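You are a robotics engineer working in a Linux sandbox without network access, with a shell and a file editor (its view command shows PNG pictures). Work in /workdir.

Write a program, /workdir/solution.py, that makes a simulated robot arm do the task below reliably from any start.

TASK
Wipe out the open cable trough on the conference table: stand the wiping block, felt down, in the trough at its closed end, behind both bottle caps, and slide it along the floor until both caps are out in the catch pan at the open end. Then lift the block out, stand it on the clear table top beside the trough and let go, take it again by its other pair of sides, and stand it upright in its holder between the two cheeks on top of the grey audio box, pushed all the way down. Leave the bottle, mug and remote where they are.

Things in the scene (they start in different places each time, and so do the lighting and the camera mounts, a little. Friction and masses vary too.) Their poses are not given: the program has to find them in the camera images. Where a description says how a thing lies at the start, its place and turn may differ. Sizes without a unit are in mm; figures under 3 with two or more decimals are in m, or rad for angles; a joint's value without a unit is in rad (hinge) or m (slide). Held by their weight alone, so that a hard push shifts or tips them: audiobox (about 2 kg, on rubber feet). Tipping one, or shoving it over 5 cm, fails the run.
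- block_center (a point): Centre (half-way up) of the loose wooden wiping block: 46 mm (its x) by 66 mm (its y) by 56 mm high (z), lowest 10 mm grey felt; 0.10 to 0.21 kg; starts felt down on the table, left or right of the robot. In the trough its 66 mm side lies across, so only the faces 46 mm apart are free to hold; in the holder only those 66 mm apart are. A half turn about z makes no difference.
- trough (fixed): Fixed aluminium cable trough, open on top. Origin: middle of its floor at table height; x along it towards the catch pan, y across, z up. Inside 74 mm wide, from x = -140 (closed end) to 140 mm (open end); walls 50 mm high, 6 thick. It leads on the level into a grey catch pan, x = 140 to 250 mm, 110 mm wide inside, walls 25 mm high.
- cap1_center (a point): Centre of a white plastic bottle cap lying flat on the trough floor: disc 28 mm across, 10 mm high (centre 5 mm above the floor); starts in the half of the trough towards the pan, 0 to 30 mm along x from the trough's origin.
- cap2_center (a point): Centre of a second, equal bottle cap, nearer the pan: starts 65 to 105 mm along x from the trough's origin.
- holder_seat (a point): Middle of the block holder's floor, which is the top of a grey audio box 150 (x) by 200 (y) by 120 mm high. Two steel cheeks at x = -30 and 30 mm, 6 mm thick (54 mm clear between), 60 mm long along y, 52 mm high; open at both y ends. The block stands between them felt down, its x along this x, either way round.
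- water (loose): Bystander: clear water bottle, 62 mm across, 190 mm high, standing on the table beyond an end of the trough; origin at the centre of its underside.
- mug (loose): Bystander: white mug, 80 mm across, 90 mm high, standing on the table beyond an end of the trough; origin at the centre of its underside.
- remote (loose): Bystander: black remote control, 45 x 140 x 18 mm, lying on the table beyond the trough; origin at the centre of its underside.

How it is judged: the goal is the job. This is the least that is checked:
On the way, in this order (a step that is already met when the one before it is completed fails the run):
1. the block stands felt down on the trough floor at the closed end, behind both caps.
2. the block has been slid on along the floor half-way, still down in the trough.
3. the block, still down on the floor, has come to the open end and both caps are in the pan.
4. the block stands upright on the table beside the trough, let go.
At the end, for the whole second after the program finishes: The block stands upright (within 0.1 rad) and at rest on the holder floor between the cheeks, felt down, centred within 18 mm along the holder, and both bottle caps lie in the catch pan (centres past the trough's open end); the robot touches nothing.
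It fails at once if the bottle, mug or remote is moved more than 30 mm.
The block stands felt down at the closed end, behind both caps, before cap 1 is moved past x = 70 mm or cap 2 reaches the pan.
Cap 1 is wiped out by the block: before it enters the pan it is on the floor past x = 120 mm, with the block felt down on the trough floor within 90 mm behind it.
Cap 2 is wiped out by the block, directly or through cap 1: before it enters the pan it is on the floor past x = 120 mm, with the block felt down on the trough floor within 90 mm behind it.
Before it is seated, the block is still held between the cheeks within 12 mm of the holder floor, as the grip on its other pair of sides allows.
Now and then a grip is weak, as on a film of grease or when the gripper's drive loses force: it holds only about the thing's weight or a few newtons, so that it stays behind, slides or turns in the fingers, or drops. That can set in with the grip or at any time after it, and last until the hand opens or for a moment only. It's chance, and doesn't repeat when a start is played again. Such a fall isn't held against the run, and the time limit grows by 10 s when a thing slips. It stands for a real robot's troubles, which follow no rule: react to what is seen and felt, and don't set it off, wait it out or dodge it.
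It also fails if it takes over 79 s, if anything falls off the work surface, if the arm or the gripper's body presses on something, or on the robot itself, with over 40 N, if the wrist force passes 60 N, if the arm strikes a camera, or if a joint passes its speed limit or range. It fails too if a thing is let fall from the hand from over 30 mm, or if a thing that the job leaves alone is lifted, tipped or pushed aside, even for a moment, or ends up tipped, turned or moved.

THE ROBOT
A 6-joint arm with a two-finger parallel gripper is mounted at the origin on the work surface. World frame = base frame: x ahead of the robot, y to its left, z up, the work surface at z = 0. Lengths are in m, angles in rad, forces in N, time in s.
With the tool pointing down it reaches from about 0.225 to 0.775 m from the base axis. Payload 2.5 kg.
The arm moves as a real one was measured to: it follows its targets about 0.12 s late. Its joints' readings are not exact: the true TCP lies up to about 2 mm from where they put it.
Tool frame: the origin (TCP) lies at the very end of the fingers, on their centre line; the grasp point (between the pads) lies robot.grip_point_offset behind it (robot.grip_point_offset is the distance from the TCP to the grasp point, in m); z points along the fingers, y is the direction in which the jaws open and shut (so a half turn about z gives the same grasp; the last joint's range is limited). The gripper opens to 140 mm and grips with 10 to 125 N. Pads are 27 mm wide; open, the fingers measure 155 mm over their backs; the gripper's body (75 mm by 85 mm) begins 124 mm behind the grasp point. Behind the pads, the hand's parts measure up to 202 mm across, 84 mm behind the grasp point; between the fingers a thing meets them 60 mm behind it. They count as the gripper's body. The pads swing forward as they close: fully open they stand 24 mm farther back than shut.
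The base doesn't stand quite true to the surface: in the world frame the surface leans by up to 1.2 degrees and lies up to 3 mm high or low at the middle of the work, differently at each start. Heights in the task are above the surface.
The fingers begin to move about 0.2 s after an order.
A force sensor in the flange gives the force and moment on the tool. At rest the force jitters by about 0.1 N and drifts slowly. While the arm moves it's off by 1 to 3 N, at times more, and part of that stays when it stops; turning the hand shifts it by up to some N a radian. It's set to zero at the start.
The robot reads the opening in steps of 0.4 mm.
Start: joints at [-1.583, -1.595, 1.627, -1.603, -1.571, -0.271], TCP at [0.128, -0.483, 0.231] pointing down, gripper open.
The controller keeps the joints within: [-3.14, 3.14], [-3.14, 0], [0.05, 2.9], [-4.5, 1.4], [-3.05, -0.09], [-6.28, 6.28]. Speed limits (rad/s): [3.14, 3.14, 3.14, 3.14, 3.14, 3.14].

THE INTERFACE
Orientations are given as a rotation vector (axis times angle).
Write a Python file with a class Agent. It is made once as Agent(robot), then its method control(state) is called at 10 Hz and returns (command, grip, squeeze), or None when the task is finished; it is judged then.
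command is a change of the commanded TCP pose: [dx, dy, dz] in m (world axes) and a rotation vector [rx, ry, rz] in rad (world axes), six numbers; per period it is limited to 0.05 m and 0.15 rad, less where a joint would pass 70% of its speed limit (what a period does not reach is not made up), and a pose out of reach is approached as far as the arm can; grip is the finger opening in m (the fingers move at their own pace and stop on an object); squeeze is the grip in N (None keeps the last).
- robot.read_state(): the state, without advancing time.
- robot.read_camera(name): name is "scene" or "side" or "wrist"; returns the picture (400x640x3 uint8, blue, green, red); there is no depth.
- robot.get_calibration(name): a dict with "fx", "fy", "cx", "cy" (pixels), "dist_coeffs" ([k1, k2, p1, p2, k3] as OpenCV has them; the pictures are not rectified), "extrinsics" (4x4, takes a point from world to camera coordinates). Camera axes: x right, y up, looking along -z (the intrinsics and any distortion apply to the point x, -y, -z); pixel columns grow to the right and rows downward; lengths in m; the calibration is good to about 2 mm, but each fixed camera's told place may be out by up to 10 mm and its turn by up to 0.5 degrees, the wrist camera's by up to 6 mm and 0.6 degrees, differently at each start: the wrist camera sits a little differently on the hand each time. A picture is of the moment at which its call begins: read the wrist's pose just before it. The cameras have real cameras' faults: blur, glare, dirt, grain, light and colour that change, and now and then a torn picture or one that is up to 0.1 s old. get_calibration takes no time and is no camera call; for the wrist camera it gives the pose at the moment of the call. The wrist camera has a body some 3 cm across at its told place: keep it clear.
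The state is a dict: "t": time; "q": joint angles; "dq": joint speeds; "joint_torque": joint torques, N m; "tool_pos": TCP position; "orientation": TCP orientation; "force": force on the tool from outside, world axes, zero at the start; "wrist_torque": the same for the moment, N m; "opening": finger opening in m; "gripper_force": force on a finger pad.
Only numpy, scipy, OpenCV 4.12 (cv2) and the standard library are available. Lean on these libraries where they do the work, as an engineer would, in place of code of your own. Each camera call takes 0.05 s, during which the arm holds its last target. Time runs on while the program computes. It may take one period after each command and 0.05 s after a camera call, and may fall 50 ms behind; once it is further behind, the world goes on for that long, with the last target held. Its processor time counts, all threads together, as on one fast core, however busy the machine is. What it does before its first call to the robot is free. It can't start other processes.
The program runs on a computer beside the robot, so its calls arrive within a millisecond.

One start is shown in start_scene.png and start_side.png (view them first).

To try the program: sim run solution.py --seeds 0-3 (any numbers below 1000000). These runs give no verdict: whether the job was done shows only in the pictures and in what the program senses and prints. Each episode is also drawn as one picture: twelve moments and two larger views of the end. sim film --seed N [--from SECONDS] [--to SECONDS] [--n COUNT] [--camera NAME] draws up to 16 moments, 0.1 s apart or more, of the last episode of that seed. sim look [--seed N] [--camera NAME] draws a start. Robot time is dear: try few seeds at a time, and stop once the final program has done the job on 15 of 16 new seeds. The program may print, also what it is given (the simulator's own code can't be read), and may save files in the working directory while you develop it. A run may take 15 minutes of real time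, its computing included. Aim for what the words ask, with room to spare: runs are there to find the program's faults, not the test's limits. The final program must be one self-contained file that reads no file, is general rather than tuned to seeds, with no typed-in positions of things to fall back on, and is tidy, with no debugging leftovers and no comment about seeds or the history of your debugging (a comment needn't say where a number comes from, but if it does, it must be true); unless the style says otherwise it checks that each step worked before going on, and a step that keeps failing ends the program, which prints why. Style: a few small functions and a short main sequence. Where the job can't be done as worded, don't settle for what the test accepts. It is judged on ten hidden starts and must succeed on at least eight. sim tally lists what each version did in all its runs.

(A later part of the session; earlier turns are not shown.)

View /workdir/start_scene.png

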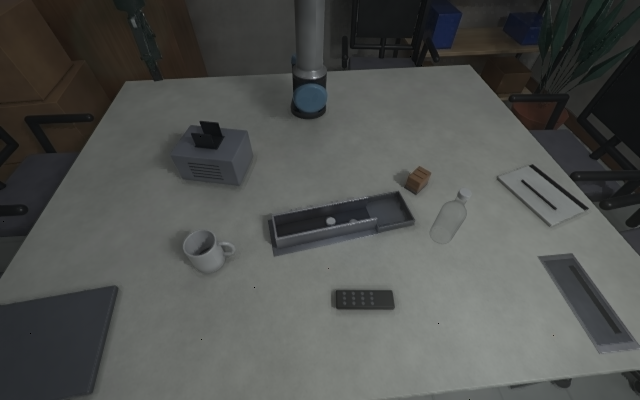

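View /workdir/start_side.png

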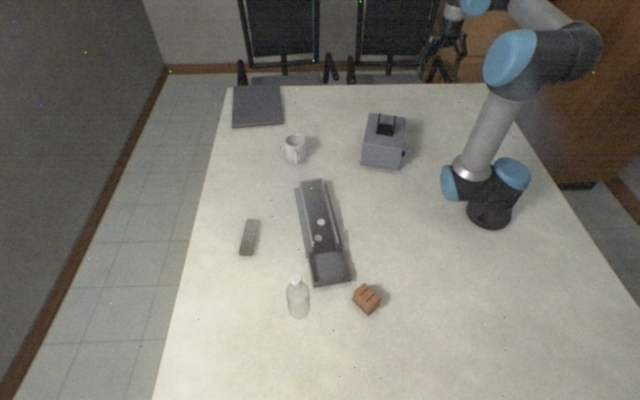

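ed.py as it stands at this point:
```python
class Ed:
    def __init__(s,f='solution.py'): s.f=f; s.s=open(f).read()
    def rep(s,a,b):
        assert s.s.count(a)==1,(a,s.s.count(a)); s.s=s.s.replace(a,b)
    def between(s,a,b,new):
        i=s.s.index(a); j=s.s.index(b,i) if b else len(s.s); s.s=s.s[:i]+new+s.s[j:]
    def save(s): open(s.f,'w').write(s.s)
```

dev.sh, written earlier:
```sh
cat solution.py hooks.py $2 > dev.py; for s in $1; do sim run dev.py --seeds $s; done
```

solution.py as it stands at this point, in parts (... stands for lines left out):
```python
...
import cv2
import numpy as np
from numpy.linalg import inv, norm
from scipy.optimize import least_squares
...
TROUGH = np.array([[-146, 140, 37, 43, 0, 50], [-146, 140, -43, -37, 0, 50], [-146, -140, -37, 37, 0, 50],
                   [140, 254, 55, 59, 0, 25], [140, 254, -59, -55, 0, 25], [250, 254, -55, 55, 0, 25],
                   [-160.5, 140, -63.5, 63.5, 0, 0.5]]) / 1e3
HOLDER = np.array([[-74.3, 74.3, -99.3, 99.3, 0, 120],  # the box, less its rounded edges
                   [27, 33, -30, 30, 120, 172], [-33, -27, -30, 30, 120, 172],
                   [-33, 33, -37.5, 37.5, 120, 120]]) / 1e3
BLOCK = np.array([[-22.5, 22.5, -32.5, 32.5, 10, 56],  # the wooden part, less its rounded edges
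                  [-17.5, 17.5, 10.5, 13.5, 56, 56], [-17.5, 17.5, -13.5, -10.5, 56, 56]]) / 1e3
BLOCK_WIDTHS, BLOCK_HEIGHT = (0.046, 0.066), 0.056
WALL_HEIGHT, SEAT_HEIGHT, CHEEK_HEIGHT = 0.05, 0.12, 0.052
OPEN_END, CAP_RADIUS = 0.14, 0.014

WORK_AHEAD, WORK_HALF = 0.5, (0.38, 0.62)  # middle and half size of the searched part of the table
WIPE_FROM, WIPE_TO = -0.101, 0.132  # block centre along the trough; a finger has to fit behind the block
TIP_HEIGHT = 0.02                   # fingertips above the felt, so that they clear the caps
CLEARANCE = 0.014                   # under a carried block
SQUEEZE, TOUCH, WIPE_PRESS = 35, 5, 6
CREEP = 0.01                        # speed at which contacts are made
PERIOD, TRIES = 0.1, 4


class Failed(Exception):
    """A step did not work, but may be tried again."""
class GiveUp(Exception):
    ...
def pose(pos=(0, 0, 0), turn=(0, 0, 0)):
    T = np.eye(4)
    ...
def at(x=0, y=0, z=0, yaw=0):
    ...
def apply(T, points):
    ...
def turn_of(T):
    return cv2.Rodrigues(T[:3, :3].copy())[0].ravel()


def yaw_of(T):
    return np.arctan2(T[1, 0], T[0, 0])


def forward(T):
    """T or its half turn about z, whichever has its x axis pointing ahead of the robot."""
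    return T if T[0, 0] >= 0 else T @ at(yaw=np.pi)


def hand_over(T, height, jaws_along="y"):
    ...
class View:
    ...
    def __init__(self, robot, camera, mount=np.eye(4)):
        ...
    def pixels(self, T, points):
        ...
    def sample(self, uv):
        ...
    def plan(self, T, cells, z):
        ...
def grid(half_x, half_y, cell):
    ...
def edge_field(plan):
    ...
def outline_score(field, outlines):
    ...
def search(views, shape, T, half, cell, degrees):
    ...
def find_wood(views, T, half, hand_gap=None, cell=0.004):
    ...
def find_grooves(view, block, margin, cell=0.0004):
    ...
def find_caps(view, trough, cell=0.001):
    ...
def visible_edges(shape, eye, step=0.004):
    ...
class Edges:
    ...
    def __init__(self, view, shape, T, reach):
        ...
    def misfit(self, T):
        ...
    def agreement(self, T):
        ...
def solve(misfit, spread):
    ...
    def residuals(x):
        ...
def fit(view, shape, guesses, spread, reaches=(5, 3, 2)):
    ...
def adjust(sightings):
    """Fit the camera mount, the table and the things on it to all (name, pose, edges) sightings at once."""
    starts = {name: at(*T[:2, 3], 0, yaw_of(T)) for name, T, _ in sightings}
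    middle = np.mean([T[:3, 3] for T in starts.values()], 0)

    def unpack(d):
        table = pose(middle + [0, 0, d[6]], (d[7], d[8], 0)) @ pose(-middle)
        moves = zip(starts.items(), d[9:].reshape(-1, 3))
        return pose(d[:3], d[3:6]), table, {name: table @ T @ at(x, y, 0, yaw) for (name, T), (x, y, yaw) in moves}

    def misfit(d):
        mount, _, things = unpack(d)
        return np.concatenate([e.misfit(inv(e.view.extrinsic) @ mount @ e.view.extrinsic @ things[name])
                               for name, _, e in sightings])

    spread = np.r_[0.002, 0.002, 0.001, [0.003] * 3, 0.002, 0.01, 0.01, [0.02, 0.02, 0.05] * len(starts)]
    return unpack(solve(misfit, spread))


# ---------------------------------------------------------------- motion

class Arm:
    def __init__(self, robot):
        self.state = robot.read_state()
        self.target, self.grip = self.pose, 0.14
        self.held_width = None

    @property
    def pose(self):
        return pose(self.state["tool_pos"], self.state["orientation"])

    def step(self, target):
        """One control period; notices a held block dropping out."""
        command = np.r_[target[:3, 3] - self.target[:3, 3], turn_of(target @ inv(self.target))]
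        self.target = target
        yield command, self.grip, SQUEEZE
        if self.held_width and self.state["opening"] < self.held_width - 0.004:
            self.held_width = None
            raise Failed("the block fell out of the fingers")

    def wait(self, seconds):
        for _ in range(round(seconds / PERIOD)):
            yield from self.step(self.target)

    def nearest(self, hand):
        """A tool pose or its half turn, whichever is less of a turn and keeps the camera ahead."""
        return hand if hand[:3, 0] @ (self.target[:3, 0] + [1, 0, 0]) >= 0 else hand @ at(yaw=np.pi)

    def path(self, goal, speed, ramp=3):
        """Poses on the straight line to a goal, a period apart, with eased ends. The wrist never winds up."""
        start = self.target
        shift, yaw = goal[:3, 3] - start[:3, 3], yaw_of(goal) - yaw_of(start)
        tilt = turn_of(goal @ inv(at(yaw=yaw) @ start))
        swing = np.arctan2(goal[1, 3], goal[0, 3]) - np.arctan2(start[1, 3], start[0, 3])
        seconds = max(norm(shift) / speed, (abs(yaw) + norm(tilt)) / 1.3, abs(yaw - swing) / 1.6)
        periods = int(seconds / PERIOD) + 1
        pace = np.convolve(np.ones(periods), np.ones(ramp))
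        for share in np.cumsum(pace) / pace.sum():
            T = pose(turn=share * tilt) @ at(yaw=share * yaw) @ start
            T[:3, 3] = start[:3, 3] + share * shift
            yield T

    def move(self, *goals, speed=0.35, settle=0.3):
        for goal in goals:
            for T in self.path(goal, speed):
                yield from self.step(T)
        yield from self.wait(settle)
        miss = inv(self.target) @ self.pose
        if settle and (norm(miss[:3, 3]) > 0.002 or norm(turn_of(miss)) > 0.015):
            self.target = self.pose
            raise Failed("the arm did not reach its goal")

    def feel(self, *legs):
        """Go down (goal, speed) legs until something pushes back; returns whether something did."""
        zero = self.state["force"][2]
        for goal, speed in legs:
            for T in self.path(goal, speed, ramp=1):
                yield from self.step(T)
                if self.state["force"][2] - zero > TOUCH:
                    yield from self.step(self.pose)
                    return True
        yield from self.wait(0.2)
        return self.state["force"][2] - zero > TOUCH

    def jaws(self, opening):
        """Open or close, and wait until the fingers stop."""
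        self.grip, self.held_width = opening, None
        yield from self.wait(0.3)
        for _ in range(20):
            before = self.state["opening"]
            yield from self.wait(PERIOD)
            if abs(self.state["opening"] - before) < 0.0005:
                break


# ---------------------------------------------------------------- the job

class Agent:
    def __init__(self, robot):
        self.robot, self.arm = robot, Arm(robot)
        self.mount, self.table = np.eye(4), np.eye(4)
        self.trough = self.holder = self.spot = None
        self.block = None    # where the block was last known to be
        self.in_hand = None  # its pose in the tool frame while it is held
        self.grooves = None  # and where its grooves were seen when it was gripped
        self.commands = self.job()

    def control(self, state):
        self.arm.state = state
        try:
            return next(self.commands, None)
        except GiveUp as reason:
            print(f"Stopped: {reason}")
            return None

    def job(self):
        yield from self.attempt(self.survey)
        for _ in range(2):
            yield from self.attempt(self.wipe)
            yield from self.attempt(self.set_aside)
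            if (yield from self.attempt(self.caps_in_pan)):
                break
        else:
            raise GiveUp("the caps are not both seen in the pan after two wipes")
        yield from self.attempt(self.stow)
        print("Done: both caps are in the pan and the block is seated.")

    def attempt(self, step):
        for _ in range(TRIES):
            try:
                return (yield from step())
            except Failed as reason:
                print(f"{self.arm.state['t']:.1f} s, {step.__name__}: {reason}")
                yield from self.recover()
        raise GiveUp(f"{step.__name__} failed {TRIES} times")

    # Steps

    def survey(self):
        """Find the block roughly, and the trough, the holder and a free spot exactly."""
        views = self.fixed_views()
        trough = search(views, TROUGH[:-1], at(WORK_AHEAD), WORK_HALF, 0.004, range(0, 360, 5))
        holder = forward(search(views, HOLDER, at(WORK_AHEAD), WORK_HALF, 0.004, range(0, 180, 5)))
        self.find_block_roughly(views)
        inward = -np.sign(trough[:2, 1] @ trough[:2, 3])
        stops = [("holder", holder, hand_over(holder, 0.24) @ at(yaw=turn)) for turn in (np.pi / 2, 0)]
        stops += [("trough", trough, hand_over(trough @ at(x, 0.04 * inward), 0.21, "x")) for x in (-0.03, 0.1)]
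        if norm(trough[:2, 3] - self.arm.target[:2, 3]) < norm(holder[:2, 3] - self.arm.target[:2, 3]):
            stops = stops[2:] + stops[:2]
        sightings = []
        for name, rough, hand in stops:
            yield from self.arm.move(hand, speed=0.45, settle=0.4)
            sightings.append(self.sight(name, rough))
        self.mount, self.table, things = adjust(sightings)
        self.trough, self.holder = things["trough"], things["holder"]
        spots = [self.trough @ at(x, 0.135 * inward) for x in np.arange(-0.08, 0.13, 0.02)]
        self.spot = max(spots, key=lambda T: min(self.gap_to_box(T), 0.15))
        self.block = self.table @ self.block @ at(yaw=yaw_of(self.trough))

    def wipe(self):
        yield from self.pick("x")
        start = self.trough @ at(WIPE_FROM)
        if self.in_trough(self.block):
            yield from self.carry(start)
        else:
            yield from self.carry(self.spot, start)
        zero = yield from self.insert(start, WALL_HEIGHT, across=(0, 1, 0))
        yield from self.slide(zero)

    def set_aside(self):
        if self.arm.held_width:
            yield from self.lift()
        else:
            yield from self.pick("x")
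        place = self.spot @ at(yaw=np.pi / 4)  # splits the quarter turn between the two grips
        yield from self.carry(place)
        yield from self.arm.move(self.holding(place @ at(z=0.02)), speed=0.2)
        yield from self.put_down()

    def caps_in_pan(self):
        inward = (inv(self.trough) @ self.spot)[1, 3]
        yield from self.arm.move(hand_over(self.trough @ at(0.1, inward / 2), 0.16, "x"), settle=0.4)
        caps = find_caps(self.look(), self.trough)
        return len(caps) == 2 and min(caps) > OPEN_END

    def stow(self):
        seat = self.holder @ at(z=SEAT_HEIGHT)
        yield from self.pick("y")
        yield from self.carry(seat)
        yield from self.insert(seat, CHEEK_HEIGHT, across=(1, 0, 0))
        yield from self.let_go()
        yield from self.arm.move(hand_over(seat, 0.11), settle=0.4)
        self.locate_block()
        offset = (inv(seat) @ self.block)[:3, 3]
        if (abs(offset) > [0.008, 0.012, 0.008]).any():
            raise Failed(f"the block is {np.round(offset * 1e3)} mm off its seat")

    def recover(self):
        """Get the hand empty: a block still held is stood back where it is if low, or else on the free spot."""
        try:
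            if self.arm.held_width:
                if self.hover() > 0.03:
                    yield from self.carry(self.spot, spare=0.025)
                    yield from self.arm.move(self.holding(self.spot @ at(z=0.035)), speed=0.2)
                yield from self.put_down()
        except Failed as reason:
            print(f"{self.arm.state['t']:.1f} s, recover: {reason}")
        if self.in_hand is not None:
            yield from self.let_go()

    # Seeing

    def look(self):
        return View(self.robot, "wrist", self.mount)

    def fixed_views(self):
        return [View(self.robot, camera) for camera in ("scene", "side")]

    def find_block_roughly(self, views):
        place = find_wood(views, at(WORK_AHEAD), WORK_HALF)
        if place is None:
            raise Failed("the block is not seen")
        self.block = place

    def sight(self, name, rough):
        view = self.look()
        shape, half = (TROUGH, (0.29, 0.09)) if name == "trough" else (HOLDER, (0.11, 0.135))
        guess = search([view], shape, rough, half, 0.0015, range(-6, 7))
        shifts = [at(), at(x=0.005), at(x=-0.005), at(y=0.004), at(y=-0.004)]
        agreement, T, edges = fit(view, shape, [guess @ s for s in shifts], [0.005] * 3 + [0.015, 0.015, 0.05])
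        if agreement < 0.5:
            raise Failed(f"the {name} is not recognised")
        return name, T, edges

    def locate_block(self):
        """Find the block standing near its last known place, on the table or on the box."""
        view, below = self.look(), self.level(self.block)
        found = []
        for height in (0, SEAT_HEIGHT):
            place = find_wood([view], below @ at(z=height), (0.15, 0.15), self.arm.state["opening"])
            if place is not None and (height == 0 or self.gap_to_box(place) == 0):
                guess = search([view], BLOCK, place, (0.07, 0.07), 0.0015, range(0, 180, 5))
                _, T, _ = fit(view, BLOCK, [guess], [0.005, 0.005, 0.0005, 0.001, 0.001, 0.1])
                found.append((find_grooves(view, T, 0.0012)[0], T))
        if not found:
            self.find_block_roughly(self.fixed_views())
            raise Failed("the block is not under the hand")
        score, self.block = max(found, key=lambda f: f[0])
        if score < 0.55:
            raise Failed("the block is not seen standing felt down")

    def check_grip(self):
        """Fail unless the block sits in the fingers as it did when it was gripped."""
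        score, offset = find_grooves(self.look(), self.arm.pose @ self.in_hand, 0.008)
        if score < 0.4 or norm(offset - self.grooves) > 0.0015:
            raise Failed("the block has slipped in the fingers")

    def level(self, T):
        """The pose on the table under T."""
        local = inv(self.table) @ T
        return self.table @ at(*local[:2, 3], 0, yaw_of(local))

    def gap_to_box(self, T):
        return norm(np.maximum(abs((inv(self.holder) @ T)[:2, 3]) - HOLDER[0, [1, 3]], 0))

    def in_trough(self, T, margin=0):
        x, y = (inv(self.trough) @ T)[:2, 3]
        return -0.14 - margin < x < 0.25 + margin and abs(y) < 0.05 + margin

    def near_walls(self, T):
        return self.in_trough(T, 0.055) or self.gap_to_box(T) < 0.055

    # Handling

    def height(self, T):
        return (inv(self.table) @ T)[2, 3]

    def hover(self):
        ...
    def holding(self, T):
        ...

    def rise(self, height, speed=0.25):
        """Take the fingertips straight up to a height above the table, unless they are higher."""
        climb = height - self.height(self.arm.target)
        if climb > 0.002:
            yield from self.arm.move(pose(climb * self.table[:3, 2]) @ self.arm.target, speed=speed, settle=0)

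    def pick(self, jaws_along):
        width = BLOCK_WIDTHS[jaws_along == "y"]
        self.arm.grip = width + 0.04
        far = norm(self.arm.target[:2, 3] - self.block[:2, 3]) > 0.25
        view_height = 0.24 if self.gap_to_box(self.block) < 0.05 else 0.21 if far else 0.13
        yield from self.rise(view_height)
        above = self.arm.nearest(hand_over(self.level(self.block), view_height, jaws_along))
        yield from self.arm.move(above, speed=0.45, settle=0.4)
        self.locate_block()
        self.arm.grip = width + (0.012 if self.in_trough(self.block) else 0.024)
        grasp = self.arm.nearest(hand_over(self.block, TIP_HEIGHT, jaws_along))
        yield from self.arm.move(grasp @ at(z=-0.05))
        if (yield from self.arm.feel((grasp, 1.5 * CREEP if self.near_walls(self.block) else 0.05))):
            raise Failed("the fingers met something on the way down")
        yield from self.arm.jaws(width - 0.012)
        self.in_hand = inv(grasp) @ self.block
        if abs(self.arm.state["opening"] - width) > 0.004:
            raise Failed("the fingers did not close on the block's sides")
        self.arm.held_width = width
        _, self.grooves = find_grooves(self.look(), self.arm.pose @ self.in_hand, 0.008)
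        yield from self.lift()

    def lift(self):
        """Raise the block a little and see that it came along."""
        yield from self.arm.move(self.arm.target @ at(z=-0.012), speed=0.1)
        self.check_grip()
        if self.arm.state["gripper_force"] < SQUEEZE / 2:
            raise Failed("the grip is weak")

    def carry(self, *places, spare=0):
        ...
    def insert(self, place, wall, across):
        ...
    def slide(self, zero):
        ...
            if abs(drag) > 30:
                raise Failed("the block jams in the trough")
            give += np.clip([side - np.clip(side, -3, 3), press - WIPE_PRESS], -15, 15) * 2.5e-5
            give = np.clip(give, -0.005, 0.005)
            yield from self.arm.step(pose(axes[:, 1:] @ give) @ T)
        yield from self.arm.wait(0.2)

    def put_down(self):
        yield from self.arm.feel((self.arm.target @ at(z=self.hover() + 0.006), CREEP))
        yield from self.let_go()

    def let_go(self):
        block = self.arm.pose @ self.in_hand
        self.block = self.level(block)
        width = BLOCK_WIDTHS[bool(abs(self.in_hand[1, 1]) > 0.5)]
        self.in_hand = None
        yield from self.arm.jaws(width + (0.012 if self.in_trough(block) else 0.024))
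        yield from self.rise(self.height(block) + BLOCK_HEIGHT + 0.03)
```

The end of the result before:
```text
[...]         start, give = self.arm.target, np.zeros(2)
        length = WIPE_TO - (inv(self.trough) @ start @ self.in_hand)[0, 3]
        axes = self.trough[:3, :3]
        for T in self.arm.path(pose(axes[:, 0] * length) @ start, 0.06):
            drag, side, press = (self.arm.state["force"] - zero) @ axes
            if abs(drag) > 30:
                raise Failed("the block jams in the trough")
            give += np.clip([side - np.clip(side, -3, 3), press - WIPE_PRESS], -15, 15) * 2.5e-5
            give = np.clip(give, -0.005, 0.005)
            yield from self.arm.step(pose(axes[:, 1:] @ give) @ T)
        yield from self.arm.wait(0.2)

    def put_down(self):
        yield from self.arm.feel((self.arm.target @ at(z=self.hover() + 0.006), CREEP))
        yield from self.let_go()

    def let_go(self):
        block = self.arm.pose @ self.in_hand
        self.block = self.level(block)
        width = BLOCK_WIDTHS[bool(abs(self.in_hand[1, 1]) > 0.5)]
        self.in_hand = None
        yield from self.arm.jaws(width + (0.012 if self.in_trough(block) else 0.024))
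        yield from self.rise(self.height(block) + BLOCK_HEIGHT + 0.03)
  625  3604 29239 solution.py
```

```bash
cd /workdir; python3 - <<'E'
from ed import Ed
e=Ed()
e.between("    def pick(self","    def lift(self",'''    def opening_for(self, width):
        return width + (0.012 if self.in_trough(self.block) else 0.024)

    def room_to_grip(self, jaws_along):
        """Whether the open fingers and their knuckles stay clear of the trough and the holder."""
        reach = self.opening_for(BLOCK_WIDTHS[jaws_along]) / 2
        points = np.vstack([grid(0.015, reach + 0.007, 0.002).reshape(-1, 3),
                            grid(0.02, reach + 0.045, 0.004).reshape(-1, 3) - [0, 0, 0.065]])
        points = apply(hand_over(self.block, TIP_HEIGHT, jaws_along), points)
        return not (any_inside(TROUGH, self.trough, points) or any_inside(HOLDER, self.holder, points))

    def find_from_above(self, jaws_along):
        far = norm(self.arm.target[:2, 3] - self.block[:2, 3]) > 0.25
        near_box = min(self.gap_to_box(self.block), self.gap_to_box(self.arm.target)) < 0.08
        height = 0.24 if near_box else 0.21 if far else 0.13
        yield from self.rise(height)
        self.arm.grip = BLOCK_WIDTHS[jaws_along] + 0.04
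        above = self.arm.nearest(hand_over(self.level(self.block), height, jaws_along))
        yield from self.arm.move(above, speed=0.45, settle=0.4)
        self.locate_block()

    def pick(self, jaws_along):
        """Take the block by the pair of sides that face along its x or its y."""
        yield from self.find_from_above(jaws_along)
        if not self.room_to_grip(jaws_along):
            other = "y" if jaws_along == "x" else "x"
            if not self.room_to_grip(other):
                raise GiveUp("there is no room for the fingers beside the block")
            yield from self.grasp(other)
            yield from self.stand_on_spot()
            yield from self.find_from_above(jaws_along)
        yield from self.grasp(jaws_along)

    def grasp(self, jaws_along):
        width = BLOCK_WIDTHS[jaws_along]
        self.arm.grip = self.opening_for(width)
        hand = self.arm.nearest(hand_over(self.block, TIP_HEIGHT, jaws_along))
        tight = self.in_trough(self.block) or self.gap_to_box(self.block) == 0
        yield from self.arm.move(hand @ at(z=-0.05))
        if (yield from self.arm.feel((hand, 1.5 * CREEP if tight else 0.05))):
            raise Failed("the fingers met something on the way down")
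        yield from self.arm.jaws(width - 0.012)
        self.in_hand = inv(hand) @ self.block
        score, self.grooves = find_grooves(self.look(), self.arm.pose @ self.in_hand, 0.008)
        if abs(self.arm.state["opening"] - width) > 0.004 or score < 0.4:
            raise Failed("the fingers did not close on the block's sides")
        self.arm.held_width = width
        yield from self.lift()

''')
e.rep("BLOCK_WIDTHS, BLOCK_HEIGHT = (0.046, 0.066), 0.056",'BLOCK_WIDTHS, BLOCK_HEIGHT = {"x": 0.046, "y": 0.066}, 0.056')
e.rep("width = BLOCK_WIDTHS[bool(abs(self.in_hand[1, 1]) > 0.5)]",'width = BLOCK_WIDTHS["y" if abs(self.in_hand[1, 1]) > 0.5 else "x"]')
e.rep("self.arm.jaws(width + (0.012 if self.in_trough(block) else 0.024))","self.arm.jaws(self.opening_for(width))")
e.between("    def in_trough","    # Handling",'''    def in_trough(self, T):
        x, y = (inv(self.trough) @ T)[:2, 3]
        return -0.14 < x < 0.25 and abs(y) < 0.05

''')
e.rep("def forward(T):",'''def any_inside(shape, T, points):
    local = apply(inv(T), points)[:, None]
    return ((local > shape[:, ::2]) & (local < shape[:, 1::2])).all(2).any()


def forward(T):''')
e.between("        place = self.spot @ at(yaw=np.pi / 4)","    def caps_in_pan","        yield from self.stand_on_spot()\n\n")
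e.rep('''                if self.hover() > 0.03:
                    yield from self.carry(self.spot, spare=0.025)
                    yield from self.arm.move(self.holding(self.spot @ at(z=0.035)), speed=0.2)
                yield from self.put_down()
''','''                yield from self.stand_on_spot(spare=0.022) if self.hover() > 0.03 else self.put_down()
''')
e.rep("    def put_down(self):",'''    def stand_on_spot(self, spare=0):
        """Stand the block beside the trough, with `spare` room under it in case it hangs low."""
        place = self.spot @ at(yaw=np.pi / 4)  # splits the quarter turn between the two grips
        yield from self.carry(place, spare=spare)
        yield from self.arm.move(self.holding(place @ at(z=CLEARANCE + spare)), speed=0.2)
        yield from self.put_down()

    def put_down(self):''')
e.rep("self.hover() + 0.006","self.hover() + 0.008")
e.rep("WORK_AHEAD, WORK_HALF = 0.5, (0.38, 0.62)  # middle and half size of the searched part of the table\n","WORK_AHEAD, WORK_HALF = 0.5, (0.38, 0.62)  # middle and half size of the searched part of the table\n\n")
e.rep("SQUEEZE, TOUCH, WIPE_PRESS = 35, 5, 6","SQUEEZE, TOUCH, WIPE_PRESS = 35, 5, 6  # newtons")
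e.save()
E
cat > injA.py <<'E'
_once = set()
def once(k):
    if k in _once: return False
    _once.add(k); return True
_sl = Agent.slide
def _slide(s, z):
    if once('a'): raise Failed('INJECTED at closed end')
    yield from _sl(s, z)
Agent.slide = _slide
_cg = Agent.check_grip
def _check(s):
    _cg(s)
    if (inv(s.trough) @ s.arm.pose)[0, 3] > .12 and s.in_trough(s.arm.pose) and once('b'): raise Failed('INJECTED at open end')
Agent.check_grip = _check
E
cat > injB.py <<'E'
_once = set()
def once(k):
    if k in _once: return False
    _once.add(k); return True
_so = Agent.stand_on_spot
def _stand(s, spare=0):
    keep = s.spot
    if once('a'):
        l = inv(s.trough) @ keep; s.spot = s.trough @ at(0.02, np.sign(l[1,3]) * .089, 0, -np.pi/4)
    yield from _so(s, spare); s.spot = keep
Agent.stand_on_spot = _stand
_cg = Agent.check_grip
def _check(s):
    _cg(s)
    if s.gap_to_box(s.arm.pose) == 0 and once('b'): raise Failed('INJECTED above holder')
Agent.check_grip = _check
E
cat > f.sh <<'E'
grep -v -e " ag " -e "^1 run" -e printed: -e "grooves 0.[78]" -e drawn
E
sh dev.sh 24 injA.py | sh f.sh;  sh dev.sh 21 injB.py | sh f.sh
```

```text
seed 24: ran (69.88 s, 2.27 s of it while the program computed)
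  peaks (forces smoothed over 0.04 s; joint_speed as a share of its limit): {'wrist_N': 20.39, 'joint_speed': 0.5}
      log 20
      mount [-3.84 -2.8   1.02] [ 0.32 -0.25 -0.5 ] table [ 1.12 -0.66  0.  ] [0.88, 0.85, 0.88, 0.95]
      20.8 feel True h 2.5
    20.8 s, wipe: INJECTED at closed end
      22.0 feel True h -5.8
      34.7 feel True h 1.0
    39.7 s, set_aside: INJECTED at open end
      41.2 feel True h 0.1
      53.2 feel True h 0.2
      caps [170. 169.]
      66.6 feel True h 121.4
      68.3 v23 grooves 0.44 [-1.2 -1.2]
    Done: both caps are in the pan and the block is seated.
seed 21: ran (73.58 s, 2.38 s of it while the program computed)
  peaks (forces smoothed over 0.04 s; joint_speed as a share of its limit): {'wrist_N': 23.72, 'joint_speed': 0.51}
      log 21
      mount [ 0.03 -0.78 -1.44] [ 0.08  0.23 -0.17] table [-0.47  0.85  0.  ] [0.87, 0.88, 0.89, 0.89]
      19.9 feel True h 0.7
      29.0 feel True h 0.6
      caps [170. 170.]
      41.9 feel True h 0.6
    51.2 s, stow: INJECTED above holder
      58.5 feel True h -0.2
      70.3 feel True h 120.7
      72.0 v23 grooves 0.43 [-1.2 -1.2]
    Done: both caps are in the pan and the block is seated.
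```

```bash
cd /workdir; python3 show.py 20 t 20.3 22.6; python3 show.py 20 t 26 28.5 2
```

View /workdir/pics/film_46_21.png

```text
20.4 [ -100.9     0.1    25.1] 23.3 [   -2.0    -0.5    -1.7] 44.8 35.2 insert/_f/feel/step
20.5 [ -100.9     0.1    24.2] 22.4 [   -1.4    -0.6    -1.9] 44.8 35.2 insert/_f/feel/step
20.6 [ -100.9     0.1    23.2] 21.4 [   -1.5    -0.9    -2.2] 44.8 35.2 insert/_f/feel/step
20.7 [ -101.0    -0.0    22.5] 22.5 [   -0.9     0.7     5.5] 44.8 35.8 insert/_f/feel/step
20.8 [ -101.2    -0.3    22.5] 21.6 [   -0.5     0.8     6.4] 44.8 36.0 put_down/_f/feel/step
20.9 [ -101.2    -0.3    22.5] 20.6 [   -1.3    -0.2     3.8] 44.8 35.7 put_down/_f/feel/step
21.0 [ -101.2    -0.3    22.2] 19.7 [   -2.2    -1.2     3.5] 44.8 36.0 put_down/_f/feel/step
21.1 [ -101.2    -0.3    21.2] 18.7 [   -1.4    -0.9     3.3] 44.8 37.0 put_down/_f/feel/step
21.2 [ -101.2    -0.3    20.2] 17.7 [   -1.3    -0.8     3.5] 44.8 38.0 put_down/_f/feel/step
21.3 [ -101.2    -0.3    19.2] 16.8 [   -1.9    -0.4     3.7] 45.1 39.1 put_down/_f/feel/step
21.4 [ -101.2    -0.3    18.3] 15.8 [   -2.0    -0.7     3.8] 45.1 40.1 put_down/_f/feel/step
21.5 [ -101.2    -0.3    17.3] 14.9 [   -1.5    -0.3     3.9] 45.1 41.2 put_down/_f/feel/step
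21.6 [ -101.2    -0.3    16.4] 13.9 [   -1.7    -0.4     3.5] 45.1 35.5 put_down/_f/feel/step
21.7 [ -101.2    -0.3    15.4] 13.0 [   -1.9    -0.3     3.4] 45.1 35.1 put_down/_f/feel/step
21.8 [ -101.2    -0.3    14.4] 12.0 [   -1.9    -0.2     3.3] 45.1 35.1 put_down/_f/feel/step
21.9 [ -101.4    -0.5    14.2] 14.2 [    1.1     3.9    18.2] 45.1 36.6 put_down/_f/feel/step
22.0 [ -101.5    -0.8    14.2] 14.2 [    0.2     2.6    15.3] 45.1 36.4 put_down/let_go/jaws/wait/step
22.1 [ -101.5    -0.8    14.4] 14.2 [   -1.8    -1.3     2.8] 45.1 35.1 put_down/let_go/jaws/wait/step
22.2 [ -101.5    -0.7    14.4] 14.2 [   -1.7    -1.5     2.0] 45.1 35.0 put_down/let_go/jaws/wait/step
22.3 [ -100.7    -0.5    14.0] 14.2 [    3.9    -0.9     1.1] 57.8 2.7 put_down/let_go/jaws/wait/step
22.4 [ -100.7    -0.6    14.0] 21.5 [    3.2    -0.7     0.9] 57.8 2.4 put_down/let_go/rise/move/step
22.5 [ -100.8    -0.4    15.1] 36.2 [   -1.3    -0.8    -1.3] 57.8 0.0 put_down/let_go/rise/move/step
22.6 [ -101.2    -0.3    21.9] 58.2 [   -2.0    -0.8    -1.4] 57.8 0.0 put_down/let_go/rise/move/step
26.0 [ -101.1    -0.7    54.9] 51.7 [   -1.2    -0.6     0.7] 57.8 0.0 pick/grasp/_f/feel/step
26.2 [ -101.1    -0.7    51.9] 48.8 [   -1.7    -0.4     0.7] 57.8 0.0 pick/grasp/_f/feel/step
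26.4 [ -101.1    -0.7    49.0] 45.8 [   -1.8    -1.0    -0.1] 57.8 0.0 pick/grasp/_f/feel/step
26.6 [ -101.1    -0.7    46.0] 42.9 [   -0.9    -0.4     0.0] 57.8 0.0 pick/grasp/_f/feel/step
26.8 [ -101.1    -0.7    43.1] 40.0 [   -1.6    -1.0     0.0] 57.8 0.0 pick/grasp/_f/feel/step
27.0 [ -101.1    -0.7    40.2] 37.0 [   -1.0    -0.6     0.1] 57.8 0.0 pick/grasp/_f/feel/step
27.2 [ -101.1    -0.7    37.2] 34.1 [   -1.5    -0.6    -0.0] 57.8 0.0 pick/grasp/_f/feel/step
27.4 [ -101.1    -0.7    34.3] 31.1 [   -1.5    -0.6     0.3] 57.8 0.0 pick/grasp/_f/feel/step
27.6 [ -101.1    -0.7    31.3] 28.2 [   -1.5    -0.5     0.4] 57.8 0.0 pick/grasp/_f/feel/step
27.8 [ -101.1    -0.7    28.4] 25.2 [   -1.4    -0.6     1.0] 57.8 0.0 pick/grasp/_f/feel/step
28.0 [ -101.1    -0.7    25.4] 22.3 [   -1.7    -0.3     0.5] 57.8 0.0 pick/grasp/_f/feel/step
28.2 [ -101.1    -0.7    22.5] 20.8 [   -1.1    -1.0     0.0] 57.8 0.0 pick/grasp/_f/feel/wait/step
28.4 [ -101.1    -0.7    20.9] 20.8 [   -1.0    -0.6    -0.4] 57.8 0.0 pick/grasp/jaws/wait/step
```

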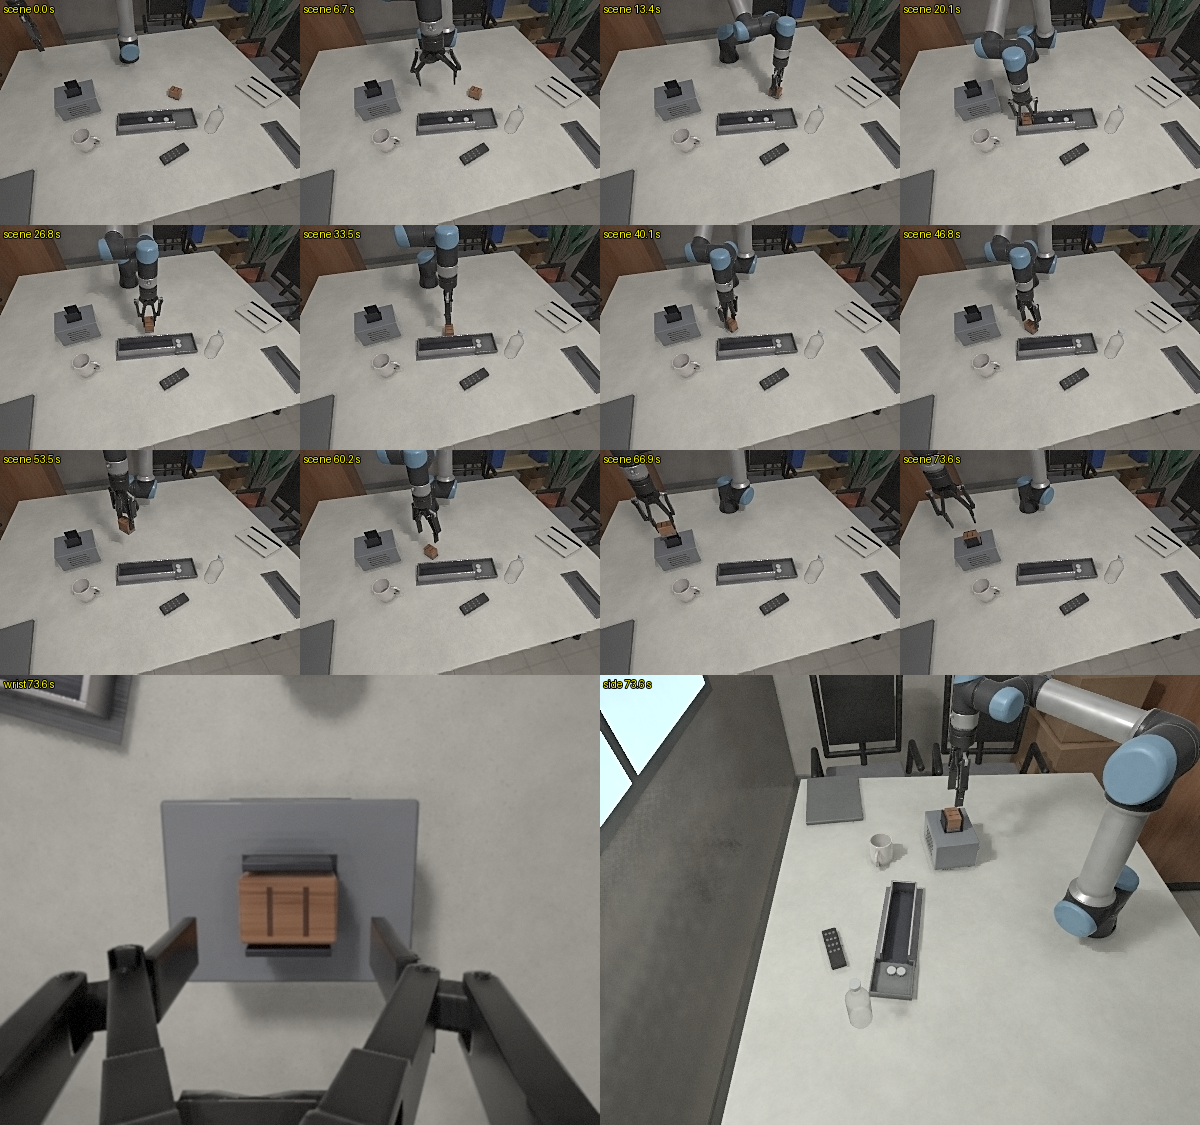

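```bash
cd /workdir; python3 - <<'E'
from ed import Ed
e=Ed()
e.rep("WIPE_FROM, WIPE_TO = -0.101, 0.132 ","WIPE_FROM, WIPE_TO = -0.100, 0.132 ")
e.rep("TIP_HEIGHT = 0.02                   # fingertips above the felt, so that they clear the caps","TIP_HEIGHT = 0.023                  # fingertips above the block's underside, well clear of the caps")
e.rep("(0.012 if self.in_trough(self.block)","(0.01 if self.in_trough(self.block)")
e.rep('''                yield from self.stand_on_spot(spare=0.022) if self.hover() > 0.03 else self.put_down()
''','''                high = self.hover() > 0.03
                yield from (self.stand_on_spot(spare=0.022) if high else self.put_down())
''')
e.save()
E
sim run solution.py --seeds 100-103; sim run solution.py --seeds 104-107
```

```text
seed 100: ran (50.16 s, 2.21 s of it while the program computed)
  peaks (forces smoothed over 0.04 s; joint_speed as a share of its limit): {'wrist_N': 22.77, 'joint_speed': 0.52}
  printed:
    Done: both caps are in the pan and the block is seated.
seed 101: ran (48.77 s, 2.22 s of it while the program computed)
  peaks (forces smoothed over 0.04 s; joint_speed as a share of its limit): {'wrist_N': 17.78, 'joint_speed': 0.5}
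  printed:
    Done: both caps are in the pan and the block is seated.
seed 102: ran (48.56 s, 2.21 s of it while the program computed)
  peaks (forces smoothed over 0.04 s; joint_speed as a share of its limit): {'wrist_N': 16.36, 'joint_speed': 0.52}
  printed:
    Done: both caps are in the pan and the block is seated.
seed 103: ran (46.93 s, 2.18 s of it while the program computed)
  peaks (forces smoothed over 0.04 s; joint_speed as a share of its limit): {'wrist_N': 13.09, 'joint_speed': 0.52}
  printed:
    Done: both caps are in the pan and the block is seated.
seed 100 drawn, picture: /workdir/pics/film_50_100.png
seed 101 drawn, picture: /workdir/pics/film_50_101.png
seed 102 drawn, picture: /workdir/pics/film_50_102.png
seed 103 drawn, picture: /workdir/pics/film_50_103.png
4 run
seed 104: ran (47.33 s, 2.27 s of it while the program computed)
  peaks (forces smoothed over 0.04 s; joint_speed as a share of its limit): {'wrist_N': 9.69, 'joint_speed': 0.51}
  printed:
    Done: both caps are in the pan and the block is seated.
seed 105: ran (47.03 s, 2.38 s of it while the program computed)
  peaks (forces smoothed over 0.04 s; joint_speed as a share of its limit): {'wrist_N': 15.96, 'joint_speed': 0.5}
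  printed:
    Done: both caps are in the pan and the block is seated.
seed 106: ran (48.14 s, 2.39 s of it while the program computed)
  peaks (forces smoothed over 0.04 s; joint_speed as a share of its limit): {'wrist_N': 11.51, 'joint_speed': 0.49}
  printed:
    Done: both caps are in the pan and the block is seated.
seed 107: ran (63.8 s, 2.35 s of it while the program computed)
  peaks (forces smoothed over 0.04 s; joint_speed as a share of its limit): {'wrist_N': 18.88, 'joint_speed': 0.52}
  printed:
    24.0 s, wipe: no floor is felt under the block
    Done: both caps are in the pan and the block is seated.
seed 104 drawn, picture: /workdir/pics/film_54_104.png
seed 105 drawn, picture: /workdir/pics/film_54_105.png
seed 106 drawn, picture: /workdir/pics/film_54_106.png
seed 107 drawn, picture: /workdir/pics/film_54_107.png
4 run
```

```bash
cd /workdir; sim run solution.py --seeds 108-111; sim run solution.py --seeds 112-115
```

View /workdir/pics/film_54_107.png

```text
seed 108: ran (45.88 s, 2.33 s of it while the program computed)
  peaks (forces smoothed over 0.04 s; joint_speed as a share of its limit): {'wrist_N': 20.18, 'joint_speed': 0.5}
  printed:
    Done: both caps are in the pan and the block is seated.
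seed 109: ran (47.21 s, 2.36 s of it while the program computed)
  peaks (forces smoothed over 0.04 s; joint_speed as a share of its limit): {'wrist_N': 10.22, 'joint_speed': 0.53}
  printed:
    Done: both caps are in the pan and the block is seated.
seed 110: ran (50.53 s, 2.38 s of it while the program computed)
  peaks (forces smoothed over 0.04 s; joint_speed as a share of its limit): {'wrist_N': 11.96, 'joint_speed': 0.52}
  printed:
    Done: both caps are in the pan and the block is seated.
seed 111: ran (61.83 s, 2.28 s of it while the program computed)
  peaks (forces smoothed over 0.04 s; joint_speed as a share of its limit): {'wrist_N': 19.89, 'joint_speed': 0.53}
  printed:
    14.3 s, wipe: the grip is weak
    44.2 s, stow: the block has slipped in the fingers
    Done: both caps are in the pan and the block is seated.
seed 108 drawn, picture: /workdir/pics/film_58_108.png
seed 109 drawn, picture: /workdir/pics/film_58_109.png
seed 110 drawn, picture: /workdir/pics/film_58_110.png
seed 111 drawn, picture: /workdir/pics/film_58_111.png
4 run
seed 112: ran (46.38 s, 2.23 s of it while the program computed)
  peaks (forces smoothed over 0.04 s; joint_speed as a share of its limit): {'wrist_N': 17.64, 'joint_speed': 0.5}
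  printed:
    Done: both caps are in the pan and the block is seated.
seed 113: ran (47.34 s, 2.29 s of it while the program computed)
  peaks (forces smoothed over 0.04 s; joint_speed as a share of its limit): {'wrist_N': 11.33, 'joint_speed': 0.51}
  printed:
    Done: both caps are in the pan and the block is seated.
seed 114: ran (47.3 s, 2.25 s of it while the program computed)
  peaks (forces smoothed over 0.04 s; joint_speed as a share of its limit): {'wrist_N': 19.57, 'joint_speed': 0.5}
  printed:
    Done: both caps are in the pan and the block is seated.
seed 115: ran (49.53 s, 2.28 s of it while the program computed)
  peaks (forces smoothed over 0.04 s; joint_speed as a share of its limit): {'wrist_N': 17.03, 'joint_speed': 0.51}
  printed:
    Done: both caps are in the pan and the block is seated.
seed 112 drawn, picture: /workdir/pics/film_62_112.png
seed 113 drawn, picture: /workdir/pics/film_62_113.png
seed 114 drawn, picture: /workdir/pics/film_62_114.png
seed 115 drawn, picture: /workdir/pics/film_62_115.png
4 run
```

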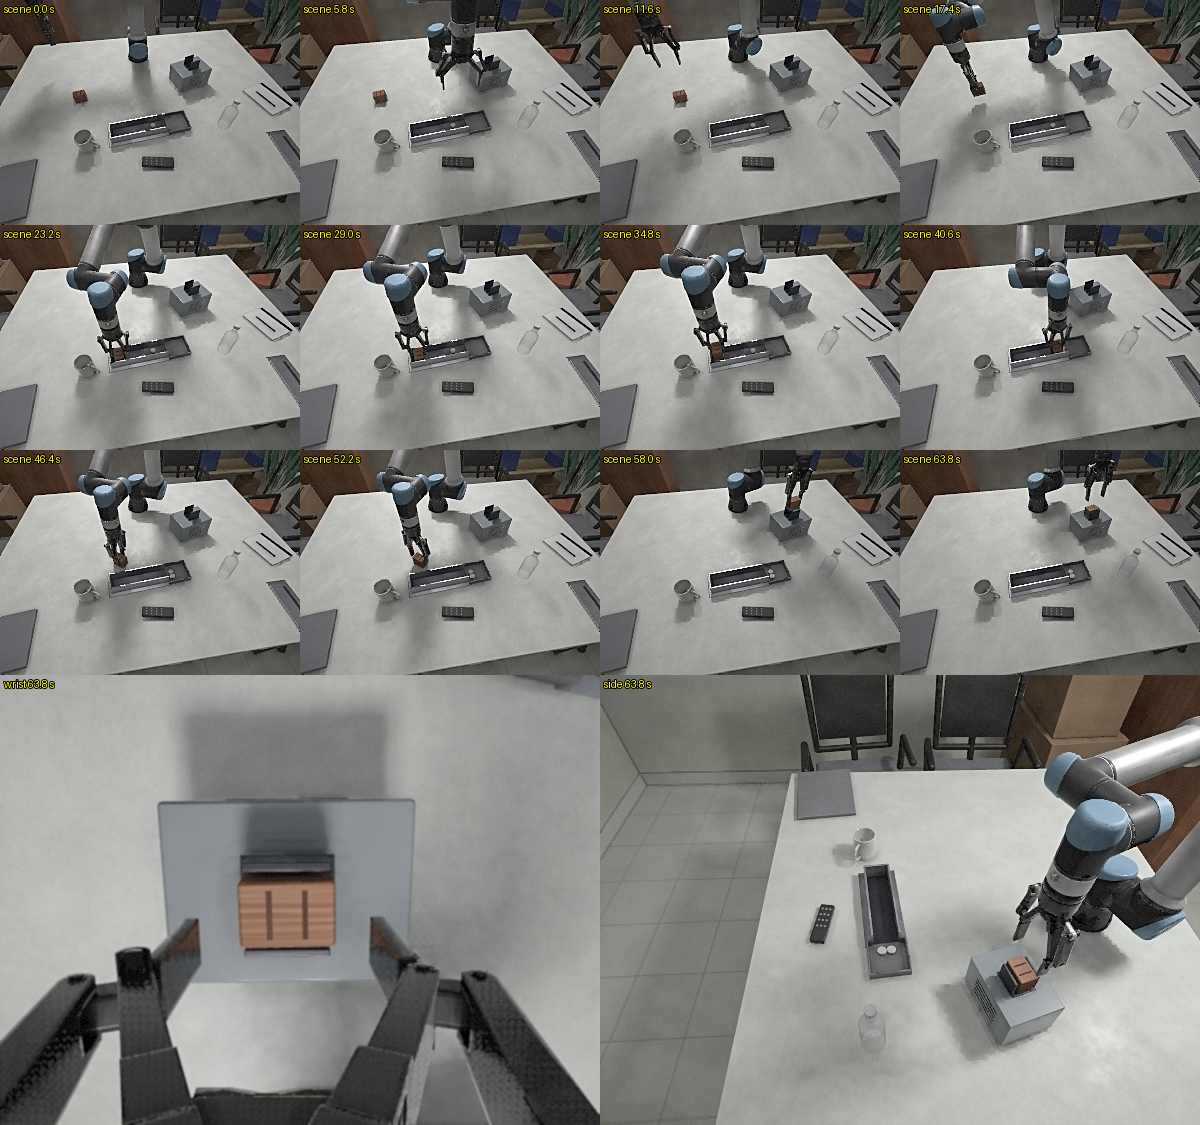

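```bash
cd /workdir; python3 - <<'E'
import cv2,glob,numpy as np
T=[]
for s in range(100,116):
    im=cv2.imread(glob.glob(f'pics/film_*_{s}.png')[0])
    a,b=im[0:225,0:300],im[450:675,900:1200]
    T.append(np.vstack([np.hstack([cv2.resize(x,(250,188)) for x in (a,b)]),np.hstack([im[790:1090,190:390],cv2.resize(im[760:1110,740:1090],(300,300))])]))
cv2.imwrite('m.png',np.vstack([np.hstack(T[i:i+4]) for i in range(0,16,4)]))
E
sim tally | tail -25; grep -n -i -E "seed|debug|open\(|pickle" solution.py; python3 -m pyflakes solution.py 2>&1 | head; awk 'length>120' solution.py
```

View /workdir/m.png

```text
version 1, probe.py: 1 runs, on seeds 0; peak wrist force 0 N, highest fall 0 mm, largest shift of a thing to be left alone 0 mm
version 2, probe.py: 16 runs, on seeds 0-15; peak wrist force 0 N, highest fall 0 mm, largest shift of a thing to be left alone 0 mm
version 3, probe2.py: 6 runs, on seeds 0-1,4,6,12,15; peak wrist force 2 N, highest fall 0 mm, largest shift of a thing to be left alone 0 mm
version 4, dev.py: 1 runs, on seeds 0; peak wrist force 20 N, highest fall 0 mm, largest shift of a thing to be left alone 0 mm
version 5, dev.py: 4 runs, on seeds 0-3; peak wrist force 20 N, highest fall 0 mm, largest shift of a thing to be left alone 0 mm
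version 6, dev.py: 6 runs, on seeds 1,3-4,6,8,12; peak wrist force 62 N, highest fall 0 mm, largest shift of a thing to be left alone 0 mm
version 7, dev.py: 4 runs, on seeds 7-8,10,15; peak wrist force 15 N, highest fall 0 mm, largest shift of a thing to be left alone 0 mm
version 8, dev.py: 6 runs, on seeds 15,20-24; peak wrist force 25 N, highest fall 0 mm, largest shift of a thing to be left alone 0 mm
version 9, dev.py: 1 runs, on seeds 24; peak wrist force 20 N, highest fall 0 mm, largest shift of a thing to be left alone 0 mm
version 10, dev.py: 1 runs, on seeds 21; peak wrist force 24 N, highest fall 0 mm, largest shift of a thing to be left alone 0 mm
version 11, solution.py as it stands: 16 runs, on seeds 100-115; peak wrist force 23 N, highest fall 0 mm, largest shift of a thing to be left alone 0 mm
```

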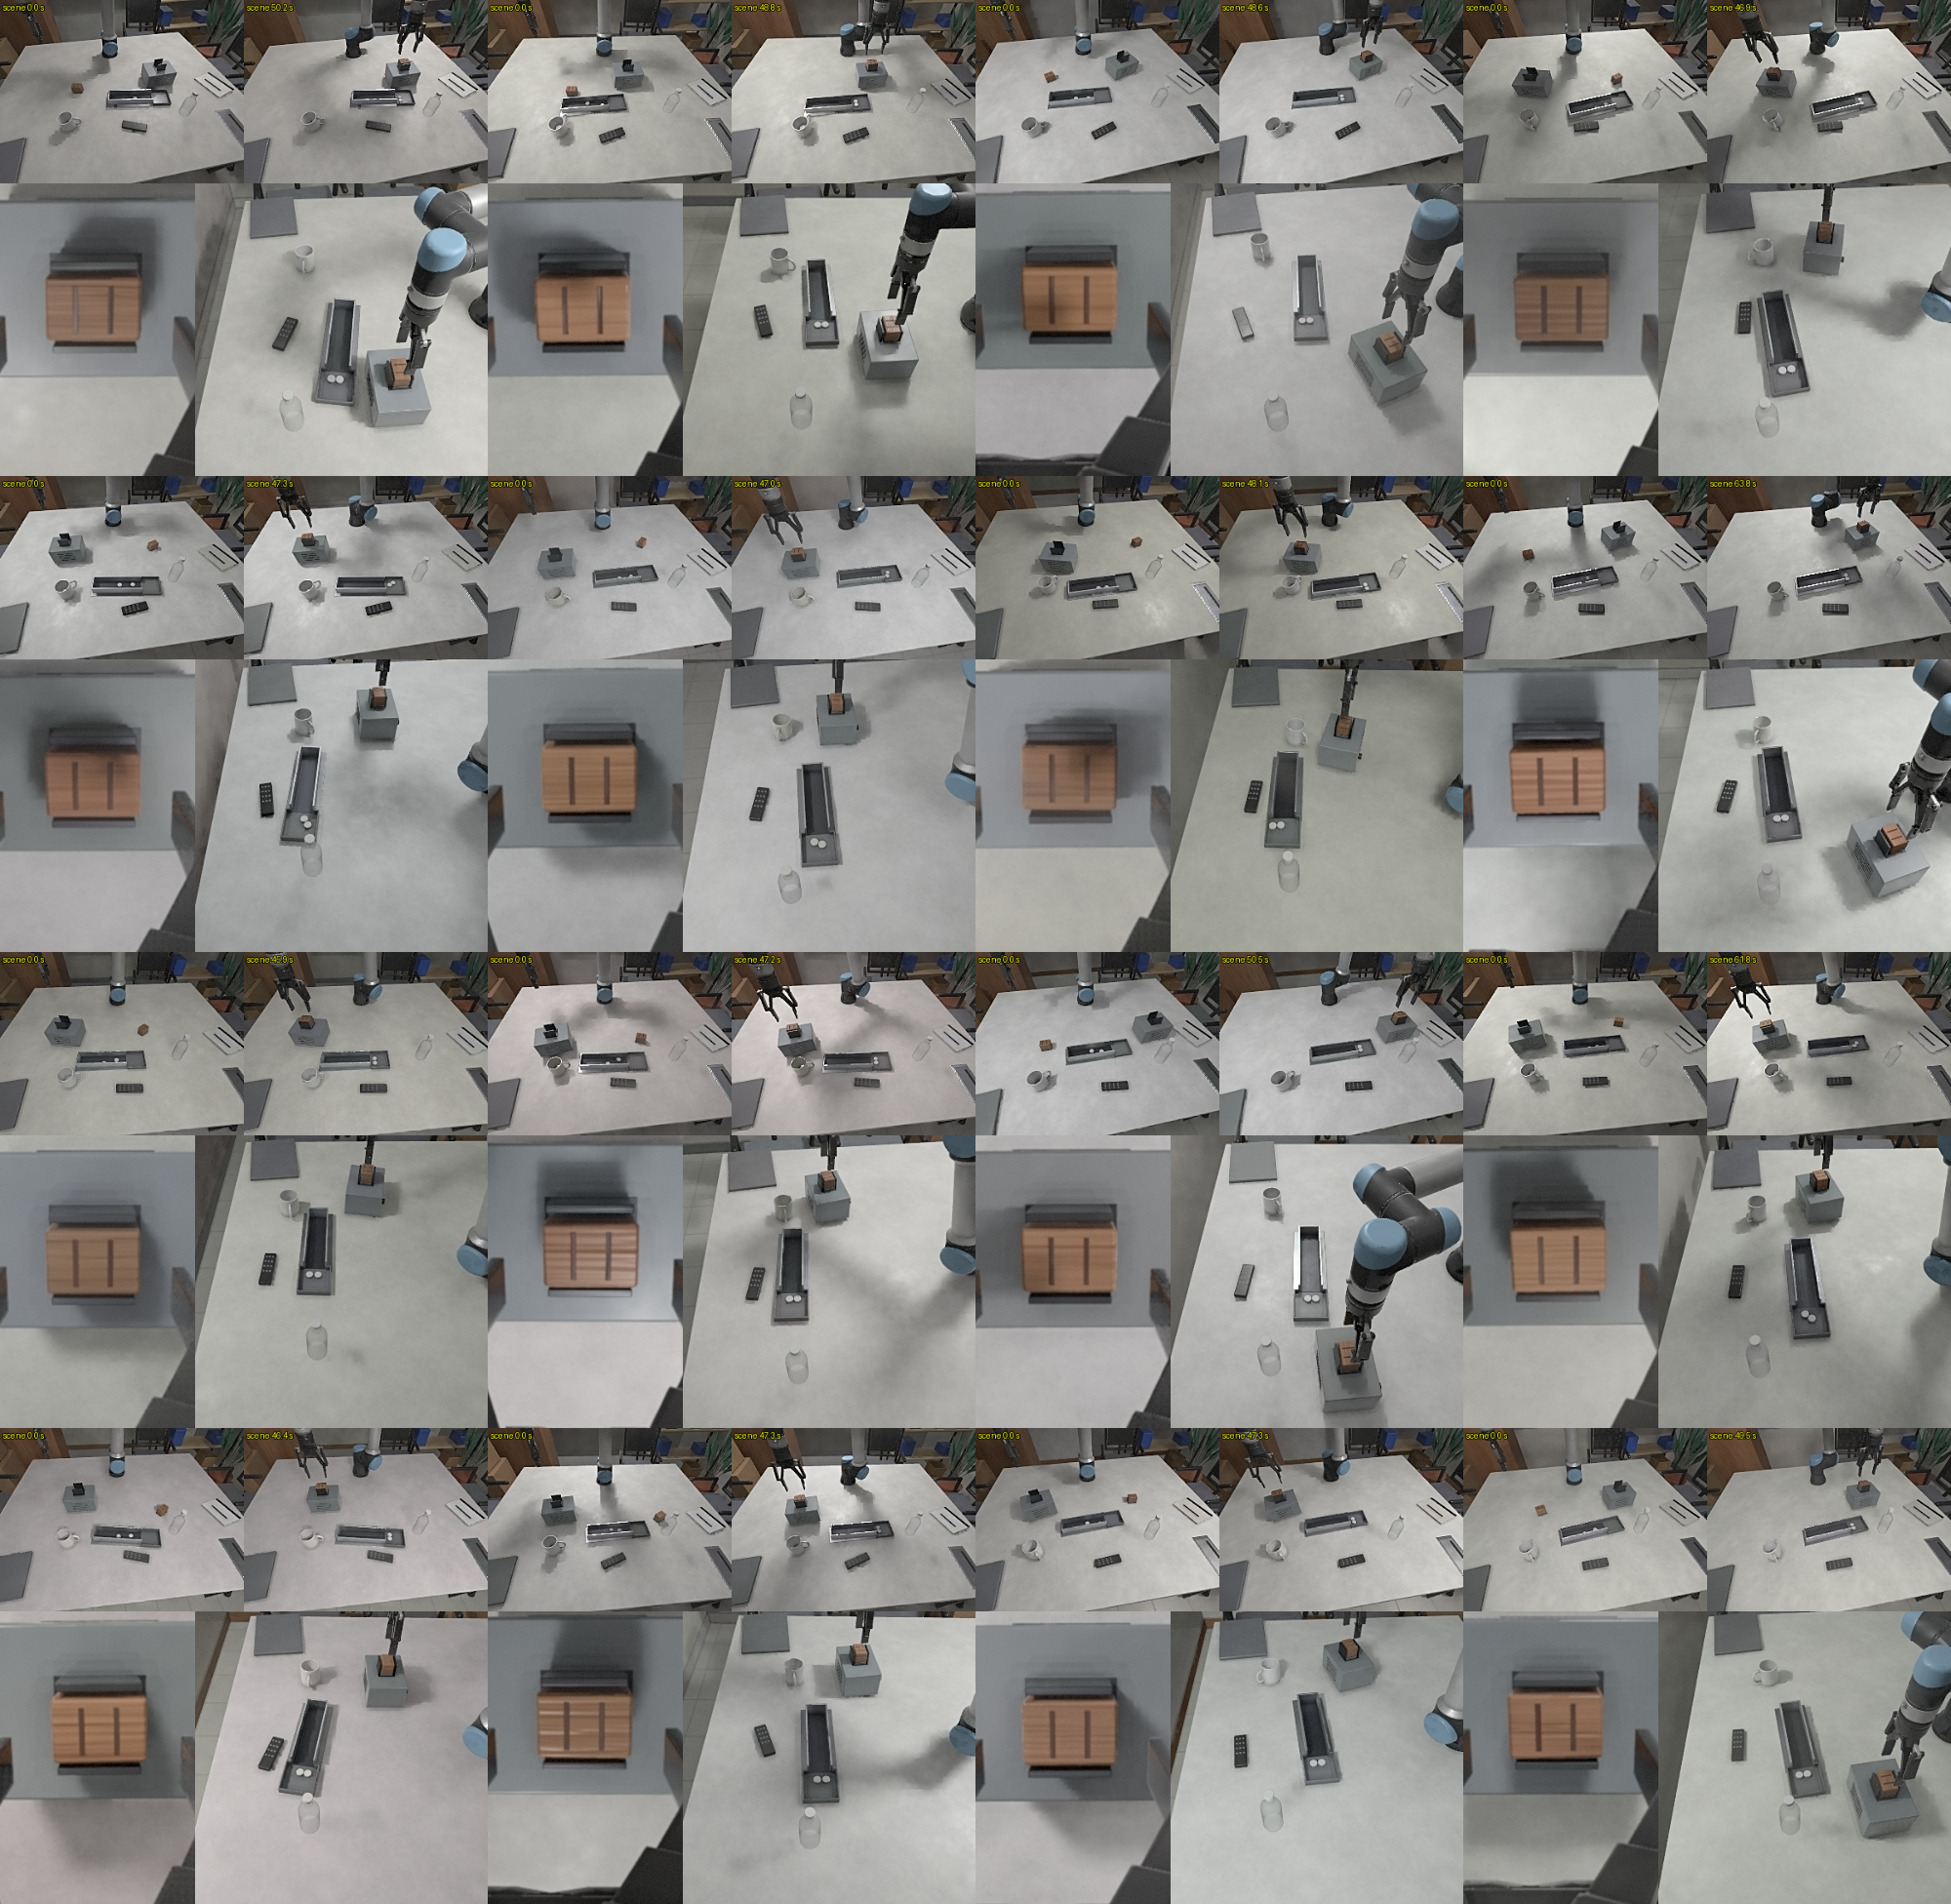

